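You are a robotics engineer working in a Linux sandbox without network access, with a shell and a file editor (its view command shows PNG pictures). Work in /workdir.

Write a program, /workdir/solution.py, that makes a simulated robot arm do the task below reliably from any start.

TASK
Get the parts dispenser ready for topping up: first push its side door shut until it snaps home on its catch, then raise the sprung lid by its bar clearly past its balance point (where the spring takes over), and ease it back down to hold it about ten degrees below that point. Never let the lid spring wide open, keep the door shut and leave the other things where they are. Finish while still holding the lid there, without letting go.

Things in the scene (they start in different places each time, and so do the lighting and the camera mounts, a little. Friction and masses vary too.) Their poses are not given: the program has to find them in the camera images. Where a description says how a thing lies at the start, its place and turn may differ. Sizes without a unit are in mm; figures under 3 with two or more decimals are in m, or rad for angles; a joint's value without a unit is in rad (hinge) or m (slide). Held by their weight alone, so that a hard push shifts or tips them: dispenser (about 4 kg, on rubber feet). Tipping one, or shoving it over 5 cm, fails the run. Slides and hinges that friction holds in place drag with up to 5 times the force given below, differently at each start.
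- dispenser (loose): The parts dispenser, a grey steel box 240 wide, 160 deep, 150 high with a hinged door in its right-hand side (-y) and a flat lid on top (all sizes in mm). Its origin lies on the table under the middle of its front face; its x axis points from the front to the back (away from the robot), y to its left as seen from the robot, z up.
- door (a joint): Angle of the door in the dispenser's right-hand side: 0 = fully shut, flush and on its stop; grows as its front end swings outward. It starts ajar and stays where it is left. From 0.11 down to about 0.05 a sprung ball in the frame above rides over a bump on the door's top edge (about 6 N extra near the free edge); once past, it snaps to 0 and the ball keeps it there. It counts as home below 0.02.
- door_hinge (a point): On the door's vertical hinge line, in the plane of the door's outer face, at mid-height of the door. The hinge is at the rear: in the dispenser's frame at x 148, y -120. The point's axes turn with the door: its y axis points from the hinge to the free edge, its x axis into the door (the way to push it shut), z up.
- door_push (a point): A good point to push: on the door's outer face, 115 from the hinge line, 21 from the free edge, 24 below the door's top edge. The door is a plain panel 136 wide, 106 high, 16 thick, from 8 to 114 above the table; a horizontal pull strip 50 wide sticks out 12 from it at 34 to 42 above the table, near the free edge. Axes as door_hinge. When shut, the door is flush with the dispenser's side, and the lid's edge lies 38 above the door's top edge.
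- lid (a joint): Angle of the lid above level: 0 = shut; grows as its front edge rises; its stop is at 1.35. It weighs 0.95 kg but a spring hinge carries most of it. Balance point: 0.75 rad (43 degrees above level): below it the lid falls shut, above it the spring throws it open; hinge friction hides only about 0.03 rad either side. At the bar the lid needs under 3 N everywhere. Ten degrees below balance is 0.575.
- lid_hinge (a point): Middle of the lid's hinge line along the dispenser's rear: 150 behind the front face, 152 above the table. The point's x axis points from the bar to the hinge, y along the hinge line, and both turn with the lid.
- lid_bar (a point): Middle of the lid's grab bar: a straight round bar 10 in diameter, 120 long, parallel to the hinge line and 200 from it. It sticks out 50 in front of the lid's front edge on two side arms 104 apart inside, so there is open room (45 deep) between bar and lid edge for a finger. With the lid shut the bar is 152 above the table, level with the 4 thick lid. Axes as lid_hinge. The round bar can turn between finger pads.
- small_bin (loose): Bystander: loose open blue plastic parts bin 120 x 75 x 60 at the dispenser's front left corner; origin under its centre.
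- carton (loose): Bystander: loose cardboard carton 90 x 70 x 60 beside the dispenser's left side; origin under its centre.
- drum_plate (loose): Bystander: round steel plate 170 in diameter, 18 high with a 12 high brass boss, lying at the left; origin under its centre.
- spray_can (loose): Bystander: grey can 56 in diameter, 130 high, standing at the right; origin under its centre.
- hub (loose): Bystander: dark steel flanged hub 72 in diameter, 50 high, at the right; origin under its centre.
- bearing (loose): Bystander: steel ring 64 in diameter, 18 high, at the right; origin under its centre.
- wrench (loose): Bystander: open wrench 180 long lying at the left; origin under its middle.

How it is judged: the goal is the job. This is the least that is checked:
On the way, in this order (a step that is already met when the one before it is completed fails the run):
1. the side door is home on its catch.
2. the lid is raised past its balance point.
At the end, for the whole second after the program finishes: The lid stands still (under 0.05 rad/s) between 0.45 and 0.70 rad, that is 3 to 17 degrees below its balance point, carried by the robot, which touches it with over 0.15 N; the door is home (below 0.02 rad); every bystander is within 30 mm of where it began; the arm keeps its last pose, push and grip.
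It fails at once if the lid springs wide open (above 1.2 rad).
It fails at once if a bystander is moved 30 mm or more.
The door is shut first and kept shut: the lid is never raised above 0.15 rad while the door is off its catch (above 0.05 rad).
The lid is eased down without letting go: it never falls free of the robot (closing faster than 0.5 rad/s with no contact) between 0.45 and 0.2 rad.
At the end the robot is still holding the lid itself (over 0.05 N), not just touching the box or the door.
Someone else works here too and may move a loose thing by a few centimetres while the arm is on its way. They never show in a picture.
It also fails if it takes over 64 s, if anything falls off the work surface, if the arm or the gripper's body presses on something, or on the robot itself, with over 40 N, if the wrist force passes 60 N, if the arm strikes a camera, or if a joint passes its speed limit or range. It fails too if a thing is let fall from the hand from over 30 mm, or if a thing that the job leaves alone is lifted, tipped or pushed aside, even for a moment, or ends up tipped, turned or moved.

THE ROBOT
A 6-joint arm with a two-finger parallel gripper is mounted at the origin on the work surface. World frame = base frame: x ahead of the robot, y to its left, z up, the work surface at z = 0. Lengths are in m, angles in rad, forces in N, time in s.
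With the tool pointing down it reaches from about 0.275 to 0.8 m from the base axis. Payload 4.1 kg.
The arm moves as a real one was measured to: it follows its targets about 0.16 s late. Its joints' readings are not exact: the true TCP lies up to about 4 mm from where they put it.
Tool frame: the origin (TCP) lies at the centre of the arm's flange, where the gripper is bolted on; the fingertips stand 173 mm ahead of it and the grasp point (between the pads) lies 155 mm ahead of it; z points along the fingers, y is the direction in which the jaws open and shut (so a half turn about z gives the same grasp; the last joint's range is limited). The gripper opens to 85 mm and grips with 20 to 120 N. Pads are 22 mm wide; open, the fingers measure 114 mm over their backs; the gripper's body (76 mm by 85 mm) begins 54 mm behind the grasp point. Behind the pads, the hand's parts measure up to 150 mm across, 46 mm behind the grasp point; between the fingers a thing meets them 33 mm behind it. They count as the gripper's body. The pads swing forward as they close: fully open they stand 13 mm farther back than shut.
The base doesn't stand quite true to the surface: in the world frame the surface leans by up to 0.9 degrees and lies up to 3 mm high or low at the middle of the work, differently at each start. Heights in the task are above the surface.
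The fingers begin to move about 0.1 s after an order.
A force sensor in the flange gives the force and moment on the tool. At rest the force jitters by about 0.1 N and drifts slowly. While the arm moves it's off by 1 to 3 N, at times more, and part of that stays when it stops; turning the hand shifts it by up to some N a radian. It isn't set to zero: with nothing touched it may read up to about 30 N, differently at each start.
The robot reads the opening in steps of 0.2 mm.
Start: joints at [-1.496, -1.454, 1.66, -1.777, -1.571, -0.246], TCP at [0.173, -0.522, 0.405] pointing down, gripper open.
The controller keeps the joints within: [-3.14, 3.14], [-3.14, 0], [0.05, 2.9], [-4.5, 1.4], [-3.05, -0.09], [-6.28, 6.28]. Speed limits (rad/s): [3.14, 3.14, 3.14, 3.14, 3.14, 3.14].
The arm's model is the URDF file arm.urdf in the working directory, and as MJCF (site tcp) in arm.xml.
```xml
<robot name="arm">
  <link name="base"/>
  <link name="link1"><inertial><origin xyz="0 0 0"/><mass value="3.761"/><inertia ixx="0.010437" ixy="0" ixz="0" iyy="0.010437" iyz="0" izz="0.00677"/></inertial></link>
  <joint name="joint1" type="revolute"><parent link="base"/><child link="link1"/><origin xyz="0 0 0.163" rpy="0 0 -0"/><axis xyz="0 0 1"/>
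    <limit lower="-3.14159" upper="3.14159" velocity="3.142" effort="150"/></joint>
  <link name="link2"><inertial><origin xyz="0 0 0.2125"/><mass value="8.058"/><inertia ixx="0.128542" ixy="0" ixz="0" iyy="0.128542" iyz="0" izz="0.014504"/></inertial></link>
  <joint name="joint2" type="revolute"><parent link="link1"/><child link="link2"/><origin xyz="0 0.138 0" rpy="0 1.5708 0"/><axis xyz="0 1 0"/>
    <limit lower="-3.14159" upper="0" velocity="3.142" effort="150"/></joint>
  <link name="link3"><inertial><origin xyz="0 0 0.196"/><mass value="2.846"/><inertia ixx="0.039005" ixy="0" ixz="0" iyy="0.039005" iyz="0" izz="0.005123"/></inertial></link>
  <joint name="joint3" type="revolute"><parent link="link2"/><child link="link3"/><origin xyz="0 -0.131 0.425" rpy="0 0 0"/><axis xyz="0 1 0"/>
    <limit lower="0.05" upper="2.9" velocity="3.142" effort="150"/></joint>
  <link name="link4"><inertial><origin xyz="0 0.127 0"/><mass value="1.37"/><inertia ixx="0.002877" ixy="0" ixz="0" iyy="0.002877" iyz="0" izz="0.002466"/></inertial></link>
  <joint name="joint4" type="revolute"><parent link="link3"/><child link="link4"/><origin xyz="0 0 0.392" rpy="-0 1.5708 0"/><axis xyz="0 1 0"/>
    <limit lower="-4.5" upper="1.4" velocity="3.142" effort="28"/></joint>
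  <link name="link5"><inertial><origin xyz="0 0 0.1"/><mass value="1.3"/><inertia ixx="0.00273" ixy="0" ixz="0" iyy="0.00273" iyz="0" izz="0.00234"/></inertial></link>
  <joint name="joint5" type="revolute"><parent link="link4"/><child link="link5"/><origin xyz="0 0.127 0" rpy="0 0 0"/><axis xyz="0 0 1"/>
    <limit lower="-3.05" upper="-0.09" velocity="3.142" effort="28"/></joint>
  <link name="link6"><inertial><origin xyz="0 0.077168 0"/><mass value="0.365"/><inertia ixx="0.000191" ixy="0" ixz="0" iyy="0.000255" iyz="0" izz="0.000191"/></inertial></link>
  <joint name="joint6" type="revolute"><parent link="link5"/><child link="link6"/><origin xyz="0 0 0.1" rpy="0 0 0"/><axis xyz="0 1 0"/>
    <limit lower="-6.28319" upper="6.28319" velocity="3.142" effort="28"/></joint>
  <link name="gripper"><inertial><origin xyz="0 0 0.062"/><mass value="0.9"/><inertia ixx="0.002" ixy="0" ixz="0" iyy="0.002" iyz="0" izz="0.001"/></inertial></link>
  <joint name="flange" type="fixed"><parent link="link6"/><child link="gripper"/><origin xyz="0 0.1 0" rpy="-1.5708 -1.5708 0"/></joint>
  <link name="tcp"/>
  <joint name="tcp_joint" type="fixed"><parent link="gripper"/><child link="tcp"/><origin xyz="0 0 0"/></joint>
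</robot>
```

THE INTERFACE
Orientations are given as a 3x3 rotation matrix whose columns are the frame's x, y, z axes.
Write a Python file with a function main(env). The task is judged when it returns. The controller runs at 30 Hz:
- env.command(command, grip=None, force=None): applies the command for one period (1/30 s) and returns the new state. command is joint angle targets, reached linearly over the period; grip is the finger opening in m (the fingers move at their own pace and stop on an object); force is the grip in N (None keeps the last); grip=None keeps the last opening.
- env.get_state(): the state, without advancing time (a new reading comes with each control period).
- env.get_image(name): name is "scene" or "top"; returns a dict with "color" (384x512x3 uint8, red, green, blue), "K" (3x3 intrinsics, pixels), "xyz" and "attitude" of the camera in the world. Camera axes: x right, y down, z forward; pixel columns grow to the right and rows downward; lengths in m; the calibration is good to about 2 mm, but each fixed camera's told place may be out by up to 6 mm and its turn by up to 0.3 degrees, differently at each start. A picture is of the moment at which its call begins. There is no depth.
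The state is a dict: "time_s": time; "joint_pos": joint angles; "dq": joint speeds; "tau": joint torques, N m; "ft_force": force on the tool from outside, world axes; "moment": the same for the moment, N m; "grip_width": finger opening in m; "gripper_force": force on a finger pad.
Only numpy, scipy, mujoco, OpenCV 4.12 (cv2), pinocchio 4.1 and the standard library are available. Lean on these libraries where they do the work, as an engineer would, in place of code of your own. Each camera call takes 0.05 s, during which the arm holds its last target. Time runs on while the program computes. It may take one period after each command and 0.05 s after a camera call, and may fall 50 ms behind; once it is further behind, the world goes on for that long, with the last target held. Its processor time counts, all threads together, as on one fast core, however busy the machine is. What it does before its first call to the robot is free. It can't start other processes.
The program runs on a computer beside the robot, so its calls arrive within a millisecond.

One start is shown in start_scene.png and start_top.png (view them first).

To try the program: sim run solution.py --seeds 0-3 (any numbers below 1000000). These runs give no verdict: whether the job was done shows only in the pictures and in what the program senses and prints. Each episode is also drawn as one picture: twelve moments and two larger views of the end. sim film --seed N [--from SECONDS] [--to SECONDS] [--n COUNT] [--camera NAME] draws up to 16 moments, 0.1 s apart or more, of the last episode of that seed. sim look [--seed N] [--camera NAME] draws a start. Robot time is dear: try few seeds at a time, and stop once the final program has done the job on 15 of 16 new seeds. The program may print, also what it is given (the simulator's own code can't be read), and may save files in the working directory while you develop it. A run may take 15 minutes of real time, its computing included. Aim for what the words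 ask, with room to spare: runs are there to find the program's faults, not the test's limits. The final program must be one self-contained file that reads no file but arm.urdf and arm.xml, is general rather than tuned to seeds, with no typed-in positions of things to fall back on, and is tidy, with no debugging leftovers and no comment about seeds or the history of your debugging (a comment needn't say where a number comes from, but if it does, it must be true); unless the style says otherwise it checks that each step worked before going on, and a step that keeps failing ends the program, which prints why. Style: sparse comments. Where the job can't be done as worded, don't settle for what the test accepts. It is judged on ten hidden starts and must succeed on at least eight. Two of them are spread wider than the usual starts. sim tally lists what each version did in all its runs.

View /workdir/start_scene.png

View /workdir/start_top.png

```bash
cd /workdir; ls -la; cat arm.xml; sim --help; nproc; which python python3; python3 -c "import cv2,mujoco,pinocchio,scipy;print(cv2.__version__,mujoco.__version__,scipy.__version__)"
```

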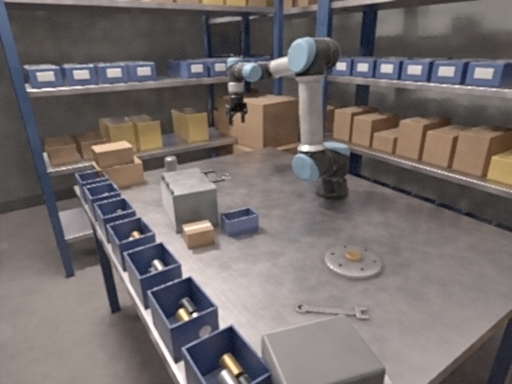

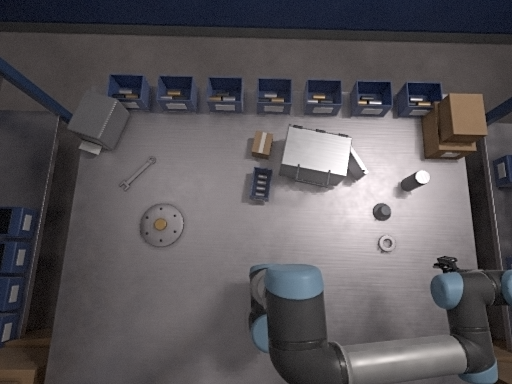

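```text
total 544
drwxr-xr-x  3 agent agent   4096 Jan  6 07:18 .
drwxr-xr-x 23 root  root    4096 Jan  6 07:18 ..
-rw-r--r--  1 agent agent   2848 Jan  1  1970 arm.urdf
-rw-r--r--  1 agent agent   1903 Jan  1  1970 arm.xml
drwxr-xr-x  2 agent agent   4096 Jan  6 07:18 pics
-rw-r--r--  1 agent agent 271928 Jan  1  1970 start_scene.png
-rw-r--r--  1 agent agent 260795 Jan  1  1970 start_top.png
<mujoco model="arm">
  <compiler angle="radian" eulerseq="XYZ"/>
  <worldbody>
    <body name="link1" pos="0 0 0.163" euler="0 0 -0">
      <joint name="joint1" axis="0 0 1" range="-3.14159 3.14159" armature="2.92"/>
      <inertial pos="0 0 0" mass="3.761" fullinertia="0.010437 0.010437 0.00677 0 0 0"/>
      <body name="link2" pos="0 0.138 0" euler="0 1.5708 0">
        <joint name="joint2" axis="0 1 0" range="-3.14159 0" armature="2.92"/>
        <inertial pos="0 0 0.2125" mass="8.058" fullinertia="0.128542 0.128542 0.014504 0 0 0"/>
        <body name="link3" pos="0 -0.131 0.425" euler="0 0 0">
          <joint name="joint3" axis="0 1 0" range="0.05 2.9" armature="2.59"/>
          <inertial pos="0 0 0.196" mass="2.846" fullinertia="0.039005 0.039005 0.005123 0 0 0"/>
          <body name="link4" pos="0 0 0.392" euler="-0 1.5708 0">
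            <joint name="joint4" axis="0 1 0" range="-4.5 1.4" armature="0.302"/>
            <inertial pos="0 0.127 0" mass="1.37" fullinertia="0.002877 0.002877 0.002466 0 0 0"/>
            <body name="link5" pos="0 0.127 0" euler="0 0 0">
              <joint name="joint5" axis="0 0 1" range="-3.05 -0.09" armature="0.297"/>
              <inertial pos="0 0 0.1" mass="1.3" fullinertia="0.00273 0.00273 0.00234 0 0 0"/>
              <body name="link6" pos="0 0 0.1" euler="0 0 0">
                <joint name="joint6" axis="0 1 0" range="-6.28319 6.28319" armature="0.292"/>
                <inertial pos="0 0.077168 0" mass="0.365" fullinertia="0.000191 0.000255 0.000191 0 0 0"/>
                <body name="gripper" pos="0 0.1 0" euler="-1.5708 -1.5708 0">
                  <inertial pos="0 0 0.062" mass="0.9" diaginertia="0.002 0.002 0.001"/>
                  <site name="tcp" pos="0 0 0"/>
                </body>
              </body>
            </body>
          </body>
        </body>
      </body>
    </body>
  </worldbody>
</mujoco>usage: sim [-h] {run,look,film,tally} ...

positional arguments:
  {run,look,film,tally}

options:
  -h, --help            show this help message and exit
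4
/bin/python
/bin/python3
4.12.0 3.10.0 1.16.1
```

```bash
cd /workdir; for c in run look film tally; do sim $c --help; done; sim look --seed 1; ls pics; python3 -c "import matplotlib; print(matplotlib.__version__)"
```

```text
usage: sim run [-h] [--seeds SEEDS] [--film] program

positional arguments:
  program

options:
  -h, --help     show this help message and exit
  --seeds SEEDS
  --film
usage: sim look [-h] [--seed SEED] [--camera CAMERA]

options:
  -h, --help       show this help message and exit
  --seed SEED
  --camera CAMERA
usage: sim film [-h] [--seed SEED] [--from START] [--to STOP] [--n N]
                [--camera CAMERA]

options:
  -h, --help       show this help message and exit
  --seed SEED
  --from START
  --to STOP
  --n N
  --camera CAMERA
usage: sim tally [-h] [program]

positional arguments:
  program

options:
  -h, --help  show this help message and exit
picture: /workdir/pics/look_1.png
look_1.png
Traceback (most recent call last):
  File "<string>", line 1, in <module>
    import matplotlib; print(matplotlib.__version__)
    ^^^^^^^^^^^^^^^^^
ModuleNotFoundError: No module named 'matplotlib'
```

View /workdir/pics/look_1.png

```bash
cd /workdir; mkdir -p data; cat > grab.py <<'E'
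import numpy as np, pickle, os, glob
def main(env):
    s=env.get_state()
    d={n:[env.get_image(n) for _ in range(2)] for n in("scene","top")}
    k=len(glob.glob("data/s*.pkl"))
    import hashlib
    h=hashlib.md5(d["top"][0]["color"].tobytes()).hexdigest()[:6]
    pickle.dump((s,d),open(f"data/s{k:02d}_{h}.pkl","wb"))
    print(k,h,s)
    for n in d: print(n,d[n][0]["K"],d[n][0]["xyz"],d[n][0]["attitude"])
E
time sim run grab.py --seeds 0-3; ls data pics
```

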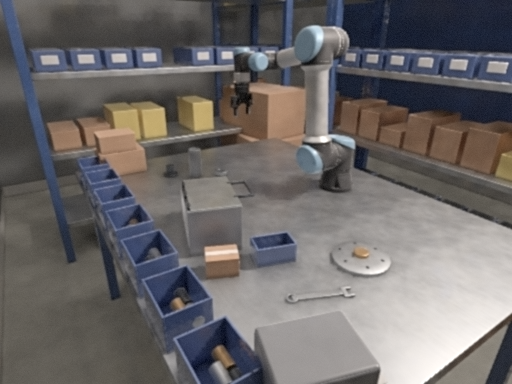

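```text
seed 0: ran (1.5 s)
  peaks (forces smoothed over 0.04 s; joint_speed as a share of its limit): {'wrist_N': 0.03, 'joint_speed': 0.0}
  printed:
    3 226b7a {'time_s': 0.0, 'joint_pos': array([-1.496112, -1.4535  ,  1.660008, -1.777296, -1.5708  , -0.24612 ]), 'dq': array([-3.18103917e-05, -4.08414774e-04, -1.09867267e-03, -1.62679355e-04,
           -1.32469811e-03,  7.44545376e-05]), 'tau': array([-1.26086684e-01, -2.75255953e+01, -2.27001315e+01, -2.53708238e+00,
           -8.15827277e-03,  5.80008178e-03]), 'ft_force': array([  9.78860158,  18.52922881, -31.01831109]), 'moment': array([ 0.61249767, -0.03968364,  0.17027181]), 'gripper_force': 0.0, 'grip_width': 0.085428}
    scene [[349.87235102   0.         255.23023052]
     [  0.         349.87235102 192.37306927]
     [  0.           0.           1.        ]] [1.06959928 1.02654929 0.6552764 ] [[-0.85019365  0.21796762 -0.47922945]
     [ 0.52629618  0.37527321 -0.76300875]
     [ 0.01353078 -0.90092183 -0.43377043]]
    top [[315.79969943   0.         258.26352358]
     [  0.         315.79969943 191.33968432]
     [  0.           0.           1.        ]] [0.21462822 0.0358288  1.22659752] [[-0.02379223 -0.9730567   0.22933509]
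     [-0.99966048  0.02559414  0.00488541]
     [-0.01062341 -0.229141   -0.97333527]]
seed 1: ran (1.5 s)
  peaks (forces smoothed over 0.04 s; joint_speed as a share of its limit): {'wrist_N': 0.02, 'joint_speed': 0.0}
  printed:
    0 1f73e7 {'time_s': 0.0, 'joint_pos': array([-1.4961  , -1.4535  ,  1.659996, -1.777308, -1.5708  , -0.246096]), 'dq': array([-0.00014844,  0.00038046, -0.00107754, -0.00026673,  0.00097274,
            0.00057971]), 'tau': array([ 3.69626286e-01, -2.78595150e+01, -2.26428648e+01, -2.52147638e+00,
            2.89635965e-02,  1.35200697e-02]), 'ft_force': array([  2.68071886, -17.86727307,  -8.00396324]), 'moment': array([ 0.04686394, -0.00424436,  0.03513968]), 'gripper_force': 0.0, 'grip_width': 0.085428}
    scene [[349.87235102   0.         255.23023052]
     [  0.         349.87235102 192.37306927]
     [  0.           0.           1.        ]] [1.07968733 1.01106658 0.59778549] [[-0.84211479  0.2066656  -0.4981285 ]
     [ 0.53903578  0.35136878 -0.76549357]
     [ 0.01682562 -0.91314255 -0.407293  ]]
    top [[315.79969943   0.         258.26352358]
     [  0.         315.79969943 191.33968432]
     [  0.           0.           1.        ]] [0.21229438 0.05766742 1.24818345] [[-3.82542486e-02 -9.73621758e-01  2.24938404e-01]
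     [-9.99230111e-01  3.92322692e-02 -1.21838264e-04]
     [-8.70621962e-03 -2.24769887e-01 -9.74372978e-01]]
seed 2: ran (1.5 s)
  peaks (forces smoothed over 0.04 s; joint_speed as a share of its limit): {'wrist_N': 0.02, 'joint_speed': 0.0}
  printed:
    1 4d2819 {'time_s': 0.0, 'joint_pos': array([-1.496088, -1.4535  ,  1.660008, -1.777296, -1.570812, -0.246096]), 'dq': array([-0.00070504, -0.00069637,  0.00049747,  0.00068139,  0.00026385,
           -0.00034869]), 'tau': array([-2.37498012e-01, -2.74832114e+01, -2.27111886e+01, -2.54041006e+00,
           -1.17529060e-02, -1.03479772e-02]), 'ft_force': array([ -0.73441164,  -6.6417902 , -26.67305166]), 'moment': array([ 0.14893229, -0.40189531,  0.09692105]), 'gripper_force': 0.0, 'grip_width': 0.085428}
    scene [[349.87235102   0.         255.23023052]
     [  0.         349.87235102 192.37306927]
     [  0.           0.           1.        ]] [1.08705217 1.03152491 0.64162661] [[-0.84563271  0.24366599 -0.47490232]
     [ 0.53335984  0.35107162 -0.7695947 ]
     [-0.02079933 -0.90408827 -0.42683929]]
    top [[315.79969943   0.         258.26352358]
     [  0.         315.79969943 191.33968432]
     [  0.           0.           1.        ]] [0.20493603 0.06059157 1.24917846] [[-0.09381877 -0.96742689  0.23512392]
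     [-0.9955586   0.09301648 -0.01452613]
     [-0.00781743 -0.23544246 -0.97185685]]
seed 3: ran (1.5 s)
  peaks (forces smoothed over 0.04 s; joint_speed as a share of its limit): {'wrist_N': 0.02, 'joint_speed': 0.0}
  printed:
    1 dacb6b {'time_s': 0.0, 'joint_pos': array([-1.4961  , -1.4535  ,  1.659996, -1.777296, -1.570788, -0.246096]), 'dq': array([-0.00060493,  0.0002654 ,  0.00047945,  0.00037743, -0.00048087,
           -0.00036951]), 'tau': array([-4.66132231e-01, -2.77769859e+01, -2.26708764e+01, -2.51212091e+00,
           -2.39833362e-02, -1.99714566e-03]), 'ft_force': array([8.80756167, 0.11610731, 1.11847033]), 'moment': array([-0.01274945, -0.11317742,  0.07574703]), 'gripper_force': 0.0, 'grip_width': 0.085428}
    scene [[349.87235102   0.         255.23023052]
     [  0.         349.87235102 192.37306927]
     [  0.           0.           1.        ]] [1.07847567 1.01995374 0.64263291] [[-0.84632975  0.24275044 -0.47412886]
     [ 0.53236914  0.35611285 -0.76796272]
     [-0.01757991 -0.90236127 -0.43062174]]
    top [[315.79969943   0.         258.26352358]
     [  0.         315.79969943 191.33968432]
     [  0.           0.           1.        ]] [0.20268157 0.05141003 1.24505291] [[ 0.0885612  -0.97203005  0.21751898]
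     [-0.99605781 -0.08753514  0.01436788]
     [ 0.00507454 -0.21793391 -0.97595034]]
4 run
data:
s00_1f73e7.pkl
s01_4d2819.pkl
s01_dacb6b.pkl
s03_226b7a.pkl

pics:
look_1.png

real	0m4.099s
user	0m0.022s
sys	0m0.009s
```

```bash
cd /workdir; sim run grab.py --seeds 4-15 | grep -E "^seed|^    [0-9]+ " | cut -c1-30; cat > view.py <<'E'
import pickle,glob,cv2,numpy as np
fs=sorted(glob.glob("data/s*.pkl"))
ims=[pickle.load(open(f,'rb'))[1]['top'][0]['color'][40:280,130:470] for f in fs]
g=np.vstack([np.hstack(ims[i:i+4]) for i in range(0,16,4)])
cv2.imwrite('pics/tops.png',g[...,::-1])
ims=[pickle.load(open(f,'rb'))[1]['scene'][0]['color'][80:320,60:400] for f in fs]
g=np.vstack([np.hstack(ims[i:i+4]) for i in range(0,16,4)])
cv2.imwrite('pics/scenes.png',g[...,::-1])
print(fs)
E
python3 view.py
```

View /workdir/pics/tops.png

View /workdir/pics/scenes.png

```text
seed 4: ran (1.5 s)
    6 f164df {'time_s': 0.0, '
seed 5: ran (1.5 s)
    4 2b1caa {'time_s': 0.0, '
seed 6: ran (1.5 s)
    7 858443 {'time_s': 0.0, '
seed 7: ran (1.5 s)
    5 ce479b {'time_s': 0.0, '
seed 8: ran (1.5 s)
    8 e1bc6c {'time_s': 0.0, '
seed 9: ran (1.5 s)
    9 92ab63 {'time_s': 0.0, '
seed 10: ran (1.5 s)
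    11 65fd3c {'time_s': 0.0, 
seed 11: ran (1.5 s)
    10 869d49 {'time_s': 0.0, 
seed 12: ran (1.5 s)
    12 1f8261 {'time_s': 0.0, 
seed 13: ran (1.5 s)
    13 923c02 {'time_s': 0.0, 
seed 14: ran (1.5 s)
    14 3224e2 {'time_s': 0.0, 
seed 15: ran (1.5 s)
    15 8d846d {'time_s': 0.0, 
['data/s00_1f73e7.pkl', 'data/s01_4d2819.pkl', 'data/s01_dacb6b.pkl', 'data/s03_226b7a.pkl', 'data/s04_2b1caa.pkl', 'data/s05_ce479b.pkl', 'data/s06_f164df.pkl', 'data/s07_858443.pkl', 'data/s08_e1bc6c.pkl', 'data/s09_92ab63.pkl', 'data/s10_869d49.pkl', 'data/s11_65fd3c.pkl', 'data/s12_1f8261.pkl', 'data/s13_923c02.pkl', 'data/s14_3224e2.pkl', 'data/s15_8d846d.pkl']
```

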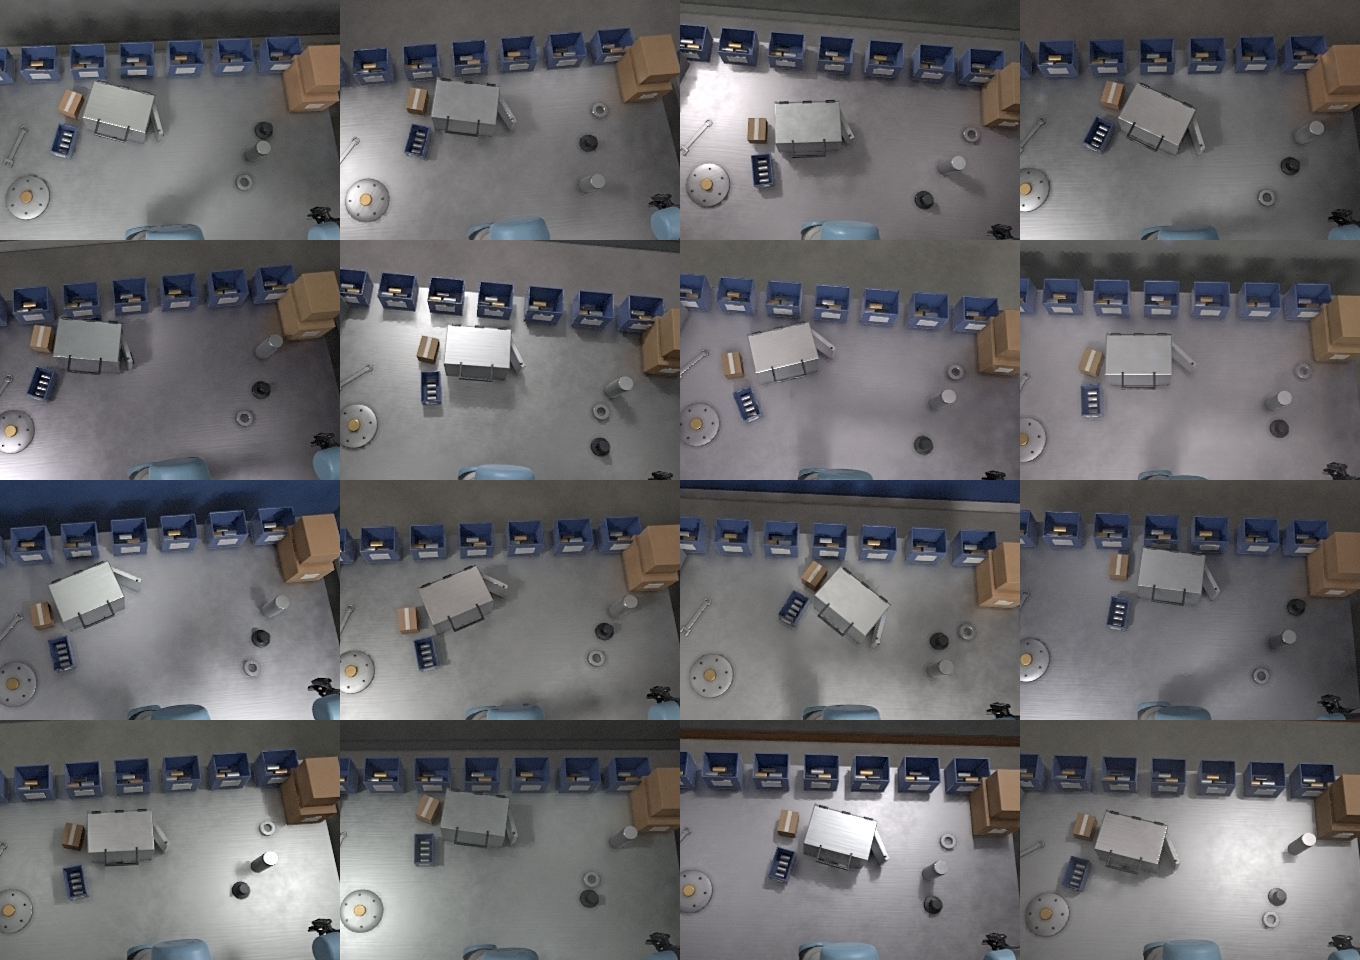

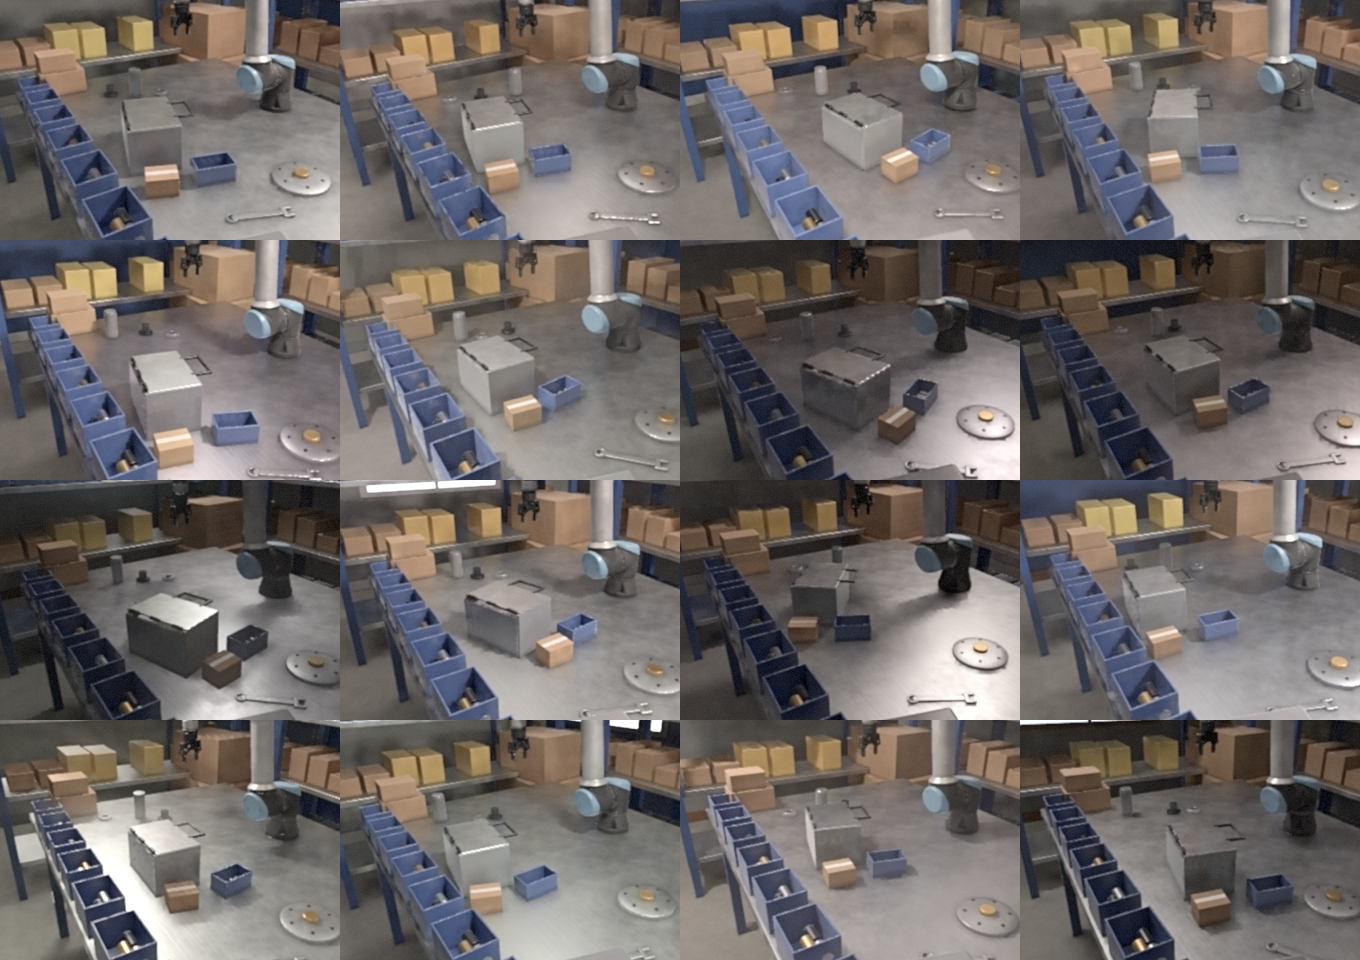

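```bash
cd /workdir; cat > view.py <<'E'
import pickle,glob,cv2,numpy as np
fs=sorted(glob.glob("data/s*.pkl"))
D=[pickle.load(open(f,'rb'))[1] for f in fs]
def crop(i,n,x,y,w=110,h=100,s=6):
    im=D[i][n][0]['color'][y:y+h,x:x+w]
    return cv2.resize(im,None,fx=s,fy=s,interpolation=cv2.INTER_CUBIC)
g=np.vstack([np.hstack([crop(2,'top',210,125),crop(7,'top',205,115)]),np.hstack([crop(2,'scene',185,160),crop(8,'scene',180,180)])])
cv2.imwrite('pics/z.png',g[...,::-1])
a,b=[D[2]['top'][k]['color'].astype(float) for k in(0,1)]
print((a-b).std())
E
python3 view.py
```

View /workdir/pics/z.png

```text
2.793283430024355
```

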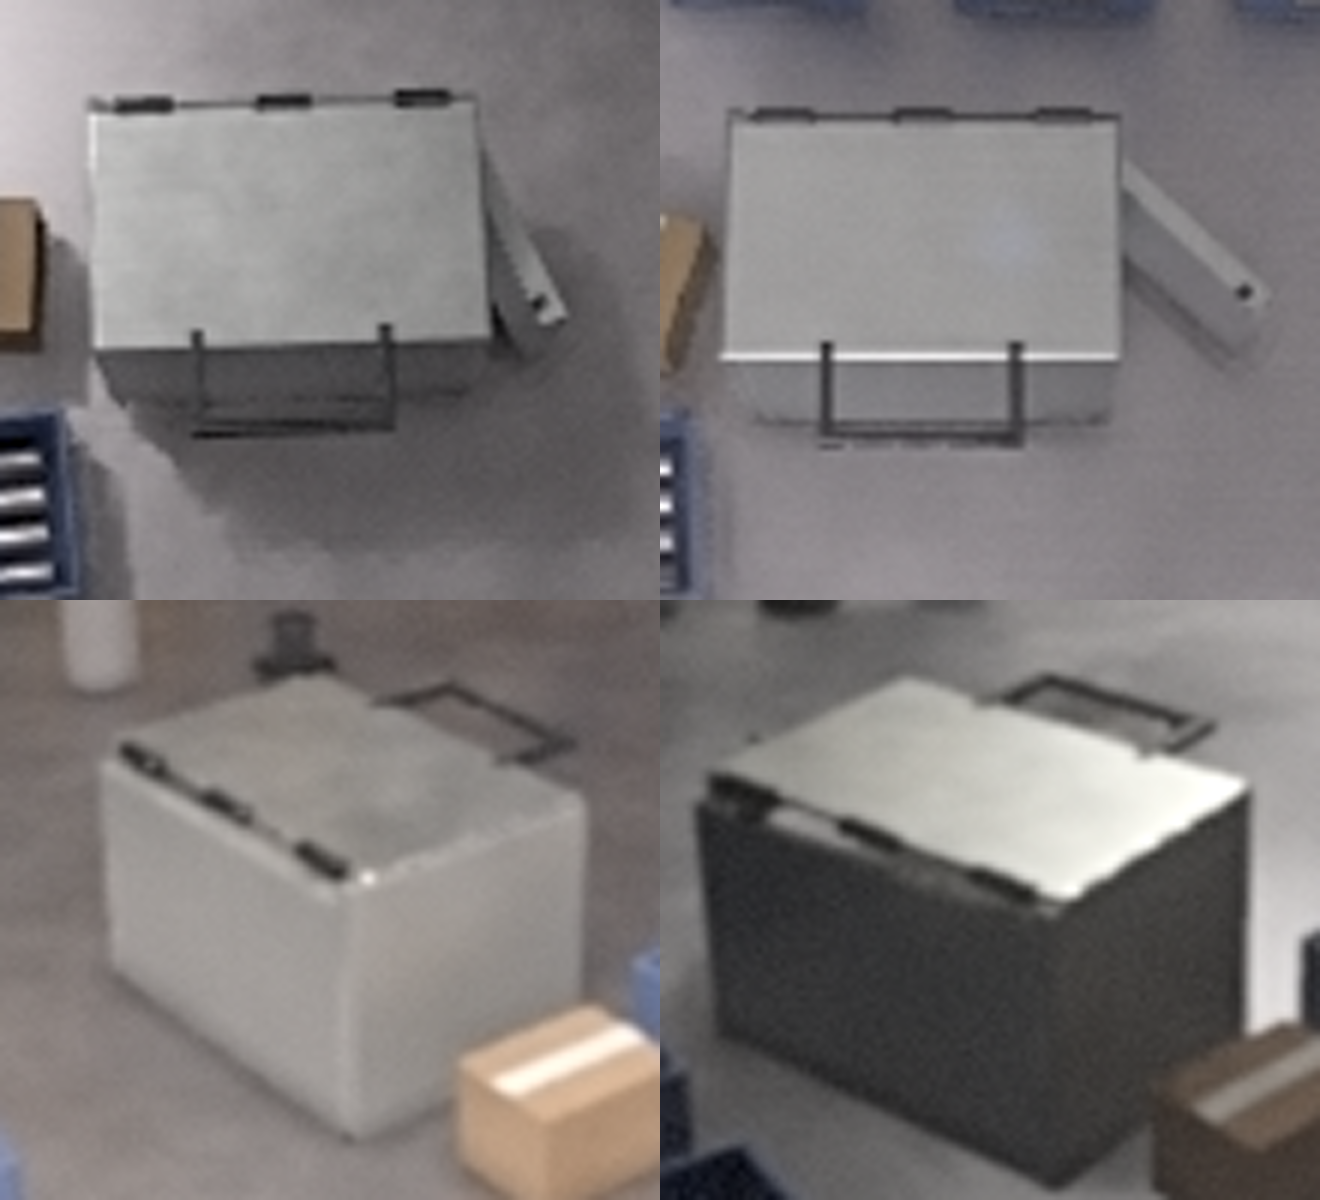

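```bash
cd /workdir; cat > proto.py <<'E'
import pickle,glob,cv2,numpy as np,time
from scipy.optimize import minimize
fs=sorted(glob.glob("data/s*.pkl"))
D=[pickle.load(open(f,'rb'))[1] for f in fs]
def Rz(a): c,s=np.cos(a),np.sin(a); return np.array([[c,-s,0],[s,c,0],[0,0,1]])
class View:
    def __init__(s,ims):
        im=ims[0]; s.rgb=np.mean([i['color'] for i in ims],0).astype(np.float32)
        s.P=im['K']@im['attitude'].T@np.c_[np.eye(3),-im['xyz']]
        s.g=cv2.GaussianBlur(np.log(s.rgb.max(2)+12),(0,0),0.6)
        s.dark=np.minimum(cv2.morphologyEx(s.g,cv2.MORPH_BLACKHAT,cv2.getStructuringElement(cv2.MORPH_ELLIPSE,(7,7))),0.4)
    def plane(s,img,o,yaw,step,n):
        R=Rz(yaw); c=(np.array(n)-1)/2*step
        M=np.r_[np.c_[R[:,0]*step,R[:,1]*step,o-R[:,0]*c[0]-R[:,1]*c[1]],[[0,0,1]]]
        return cv2.warpPerspective(img,s.P@M,n,flags=cv2.INTER_LINEAR|cv2.WARP_INVERSE_MAP)
    def px(s,p): u=p@s.P[:,:3].T+s.P[:,3]; return u[...,:2]/u[...,2:]
DARK=[((-.05,-.06),(-.05,.06)),((-.05,-.055),(0,-.055)),((-.05,.055),(0,.055))]+[((.15,y-.018),(.15,y+.018)) for y in(-.085,0,.085)]
step=.004
T=np.zeros((71,61),np.float32)
f=lambda p:(int(round((p[0]+.07)/step*16)),int(round((p[1]+.14)/step*16)))
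for a,b in DARK: cv2.line(T,f(a),f(b),1,2,cv2.LINE_8,4)
T/=T.sum(); N=np.zeros_like(T); N[10:61,23:50]=1; N[26:45,9:15]=1; T-=N/N.sum()
def search(vs):
    best=[]
    for yaw in np.radians(np.arange(-60,61,3)):
        o=np.array([.6,0,.152]);n=(200,200)
        S=sum(cv2.dilate(cv2.matchTemplate(v.plane(v.dark,o,yaw,step,n),T,cv2.TM_CCORR),np.ones((k,k))) for v,k in zip(vs,(1,5)))
        _,m,_,l=cv2.minMaxLoc(S)
        p=o+Rz(yaw)@[(l[0]-99.5)*step+.07,(l[1]-99.5)*step+.14,0]
        best.append((m,p[0],p[1],yaw))
    return max(best)
if __name__=="__main__":
  A=[];B=[]
  for d in D:
    vs=[View(d[n]) for n in('top','scene')]
    t=time.time();m,x,y,yaw=search(vs);print(np.round([m,x,y,np.degrees(yaw),time.time()-t],3))
    o=np.array([x,y,.152])+Rz(yaw)@[.05,-.03,0]
    A.append(vs[0].plane(vs[0].rgb,o,yaw,.0015,(200,300)));B.append(vs[1].plane(vs[1].rgb,o,yaw,.0015,(200,300)))
  g=np.vstack([np.hstack(X[i:i+8]) for i in(0,8) for X in(A,B)])
  cv2.imwrite('pics/z.png',g[...,::-1])
E
python3 proto.py
```

View /workdir/pics/z.png

```text
[  0.397   0.572   0.108 -18.      0.049]
[  0.461   0.591   0.053 -12.      0.049]
[0.474 0.484 0.07  6.    0.047]
[  0.384   0.544   0.04  -27.      0.047]
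[  0.532   0.599   0.186 -12.      0.047]
[0.401 0.564 0.046 0.    0.048]
[ 0.435  0.565  0.146 18.     0.049]
[0.534 0.54  0.078 0.    0.048]
[ 0.558  0.566  0.155 18.     0.047]
[ 0.583  0.552  0.069 21.     0.048]
[  0.445   0.532  -0.047 -36.      0.047]
[ 0.383  0.613 -0.032 -6.     0.047]
[0.483 0.544 0.07  0.    0.047]
[ 0.522  0.614  0.04  -9.     0.045]
[  0.386   0.527  -0.04  -15.      0.047]
[  0.456   0.506   0.153 -12.      0.048]
[ WARN:0@1.544] global loadsave.cpp:1063 imwrite_ Unsupported depth image for selected encoder is fallbacked to CV_8U.
```

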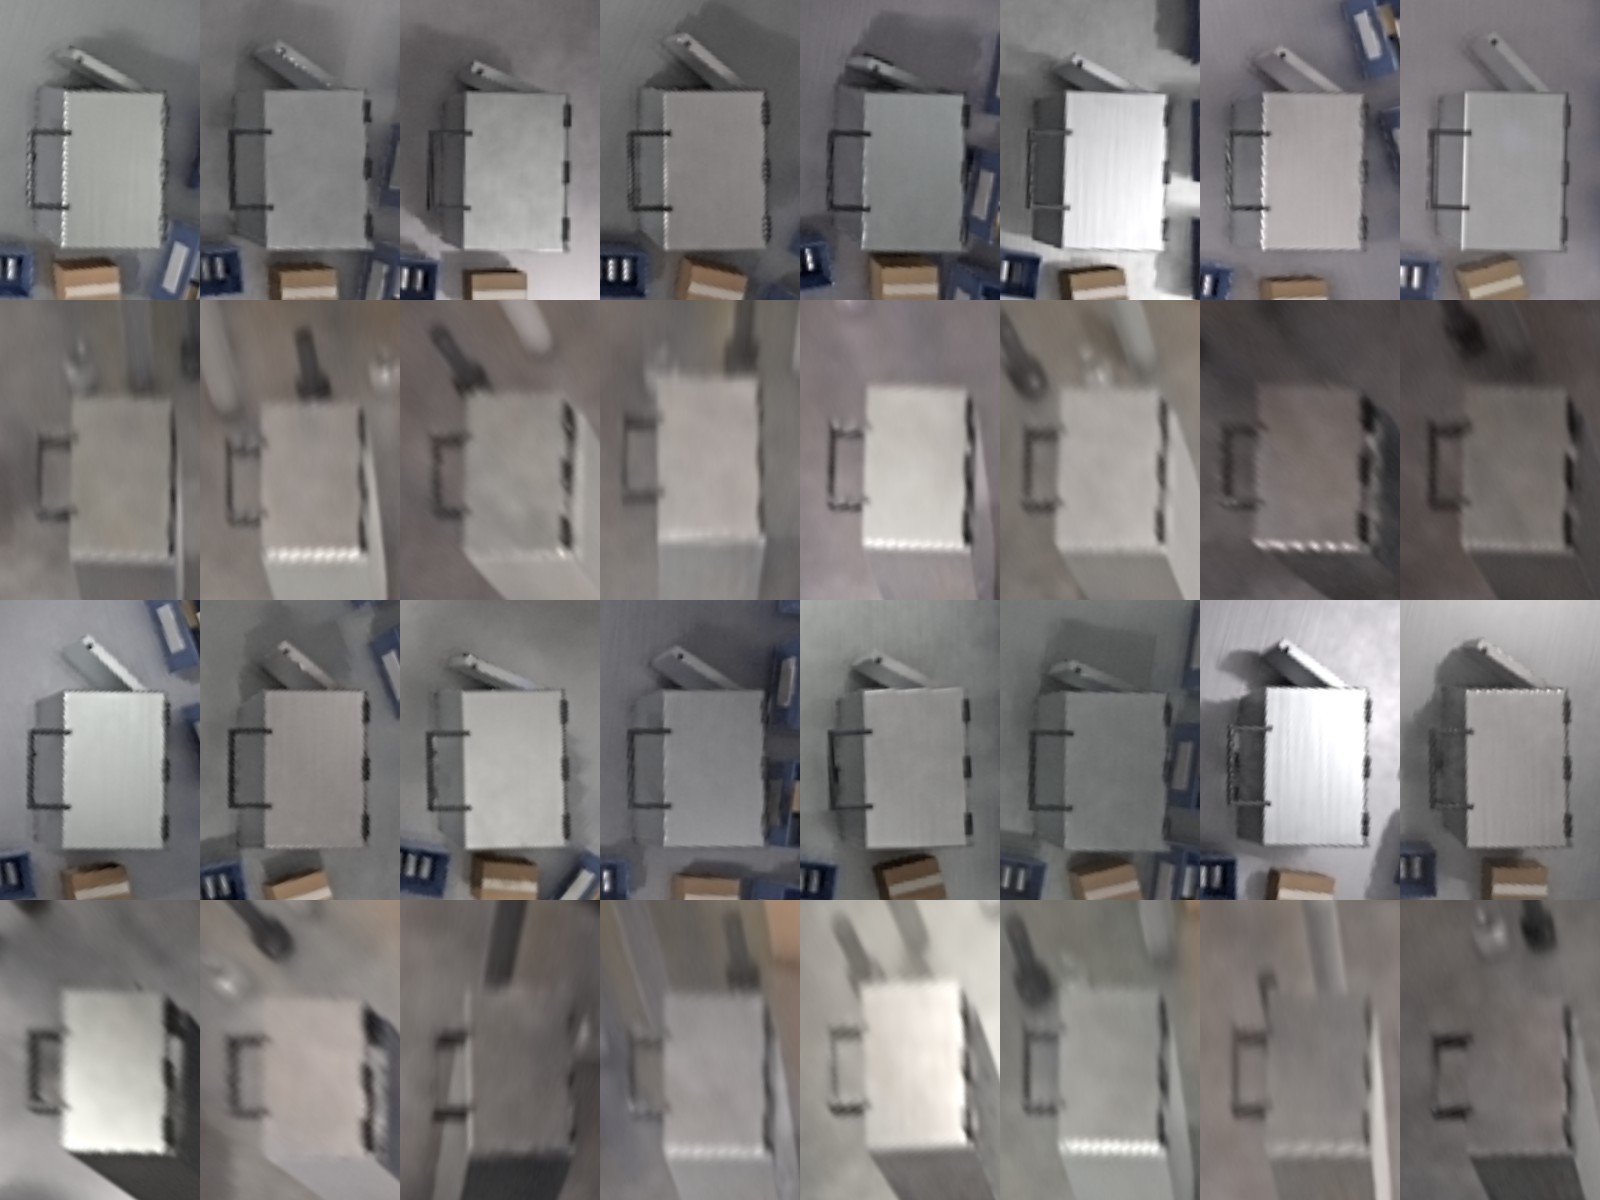

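```bash
cd /workdir; cat > proto2.py <<'E'
from proto import *
def samp(img,uv):
    sh=uv.shape[:-1]; uv=uv.reshape(-1,sh[-1],2).astype(np.float32)
    return cv2.remap(img,uv,None,cv2.INTER_LINEAR).reshape(sh)
def seg(a,b,n): return np.linspace(a,b,n)
DP=np.vstack([seg((*a,.152),(*b,.152),int(np.hypot(a[0]-b[0],a[1]-b[1])/.005)) for a,b in DARK])
W=.119
ED=[((0,-.11,.153),(0,-.065,.153)),((0,-.045,.153),(0,.045,.153)),((0,.065,.153),(0,.11,.153))]
ED+=[((x,y,.153),(x+.065,y,.153)) for x in(.005,.075) for y in(-W,W)]
EP=np.array([seg(a,b,10) for a,b in ED])
def world(P,p):
    c,s=np.cos(P[:,2:3]),np.sin(P[:,2:3]); p=p.reshape(-1,3)
    return np.stack([P[:,:1]+c*p[:,0]-s*p[:,1],P[:,1:2]+s*p[:,0]+c*p[:,1],p[:,2]+0*c],-1)
def score(v,P):
    d=samp(v.dark,v.px(world(P,DP))).mean(1)
    uv=v.px(world(P,EP)).reshape(len(P),len(EP),-1,2)
    t=uv[:,:,-1:]-uv[:,:,:1]; n=t[...,::-1]*[1,-1]/np.linalg.norm(t,axis=-1,keepdims=True)
    e=np.clip(samp(v.g,uv+n)-samp(v.g,uv-n),-1,1).mean(-1)
    return d+0.3*np.sqrt(np.abs(e)+.02).mean(1)
def refine(v,p,span):
    g=np.stack(np.meshgrid(*[np.linspace(-1,1,9)]*3),-1).reshape(-1,3)
    for k in (1,.3,.1):
        P=p+g*span*k; S=score(v,P); p=P[S.argmax()]
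    return p,S.max()
if __name__=="__main__":
  A=[];B=[];PP=[]
  for d in D:
    vs=[View(d[n]) for n in('top','scene')]
    m,*p=search(vs);t=time.time()
    a,sa=refine(vs[0],np.array(p),np.array([.01,.01,.06]));b,sb=refine(vs[1],a,np.array([.02,.025,.04]))
    print(np.round(a,3),np.round((b-a)*[1e3,1e3,57.3],1),np.round([sa,sb,time.time()-t],2));PP.append(a)
    for X,v,p in((A,vs[0],a),(B,vs[1],b)):
        X.append(v.plane(v.rgb,np.array([*p[:2],.152])+Rz(p[2])@[.05,0,0],p[2],.0005,(600,600)))
  np.save('data/poses',PP)
  g=np.hstack([np.mean(A,0),np.mean(B,0)]); g=np.clip((g-40)*1.8,0,255).astype(np.uint8)
  for x in range(0,1200,100): g[:12,x]=255;g[x%600,:12]=255
  cv2.imwrite('pics/z.png',g[...,::-1])
  m=np.mean(A,0).mean(2)
  print('along y at hinge',np.round(m[20:580:6,497:503].mean(1)))
  print('along y at x=-25',np.round(m[160:440:4,140:160].mean(1)))
  print('along y at x=75',np.round(m[40:80:2,300:400].mean(1)),np.round(m[520:560:2,300:400].mean(1)))
  print('along x',np.round(m[280:320,60:240:4].mean(0)),np.round(m[280:320,460:540:4].mean(0)))
E
python3 proto2.py
```

View /workdir/pics/z.png

```text
[ 0.572  0.107 -0.292] [12.5 12.5  0.2] [0.46 0.4  0.02]
[ 0.591  0.053 -0.215] [-1.5 21.9 -0.6] [0.52 0.45 0.02]
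[0.482 0.071 0.129] [ 4.5  8.1 -1.3] [0.45 0.42 0.02]
[ 0.545  0.041 -0.491] [-17.  -10.    0.5] [0.51 0.31 0.03]
[ 0.596  0.189 -0.187] [ 2.  -2.5 -0.3] [0.55 0.47 0.02]
[0.561 0.044 0.06 ] [-5.   3.1 -2.7] [0.34 0.46 0.03]
[0.562 0.147 0.308] [-3.  -3.1  1.2] [0.42 0.41 0.03]
[0.54  0.079 0.026] [ 2.5 -3.1  0.1] [0.51 0.45 0.03]
[0.565 0.155 0.329] [ 3.   6.3 -1. ] [0.54 0.5  0.02]
[0.551 0.067 0.374] [-1.  13.7  0.3] [0.56 0.42 0.02]
[ 0.53  -0.044 -0.652] [13.5  0.   0.8] [0.57 0.34 0.02]
[ 0.611 -0.033 -0.114] [ 3.  15.6  0.2] [0.46 0.33 0.02]
[ 0.544  0.07  -0.028] [ 1.   1.3 -0.2] [0.53 0.41 0.02]
[ 0.614  0.042 -0.145] [-7.5  4.4 -0.2] [0.5  0.44 0.02]
[ 0.521 -0.048 -0.229] [10.  15.6 -0.9] [0.4  0.37 0.03]
[ 0.505  0.15  -0.208] [ 5.5 13.1 -0.2] [0.43 0.43 0.02]
along y at hinge [116. 116. 116. 116. 116. 115. 111. 104. 100. 101. 102.  99.  86.  70.
  62.  62.  62.  61.  64.  63.  62.  62.  62.  69.  82.  95.  98. 100.
 102. 103. 103. 104. 102. 104. 103. 102. 101. 101.  99.  99.  94.  79.
  68.  65.  66.  68.  67.  68.  69.  68.  68.  70.  80.  96. 105. 107.
 107. 109. 109. 109. 110. 108. 107. 108. 109. 107. 106. 104. 102.  90.
  77.  73.  75.  74.  71.  72.  76.  77.  78.  76.  77.  90. 104. 114.
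 119. 117. 109. 108. 109. 109. 109. 110. 111. 113.]
along y at x=-25 [92. 92. 93. 91. 83. 70. 61. 60. 67. 80. 90. 94. 95. 95. 95. 94. 94. 94.
 94. 94. 94. 94. 94. 94. 95. 95. 94. 94. 94. 94. 94. 94. 94. 94. 94. 95.
 95. 95. 95. 95. 94. 95. 95. 95. 95. 95. 95. 95. 95. 95. 95. 95. 95. 95.
 95. 95. 96. 96. 97. 95. 87. 73. 62. 58. 66. 80. 90. 94. 94. 94.]
along y at x=75 [101.  99.  96.  92.  89.  86.  84.  82.  83.  87.  94. 105. 119. 133.
 144. 152. 157. 159. 160. 160.] [160. 160. 160. 159. 157. 152. 145. 135. 125. 116. 109. 105. 101. 100.
  99.  99.  99.  99.  98.  97.]
along x [106. 106. 106. 107. 106. 101.  90.  76.  65.  59.  59.  68.  78.  82.
  86.  89.  91.  93.  93.  94.  94.  94.  94.  94.  94.  94.  94.  94.
  93.  92.  91.  91.  99. 116. 132. 146. 155. 158. 158. 158. 158. 157.
 157. 156. 156.] [158. 159. 159. 160. 159. 157. 150. 133. 110.  84.  65.  55.  56.  73.
  91. 102. 107. 108. 107. 107.]
```

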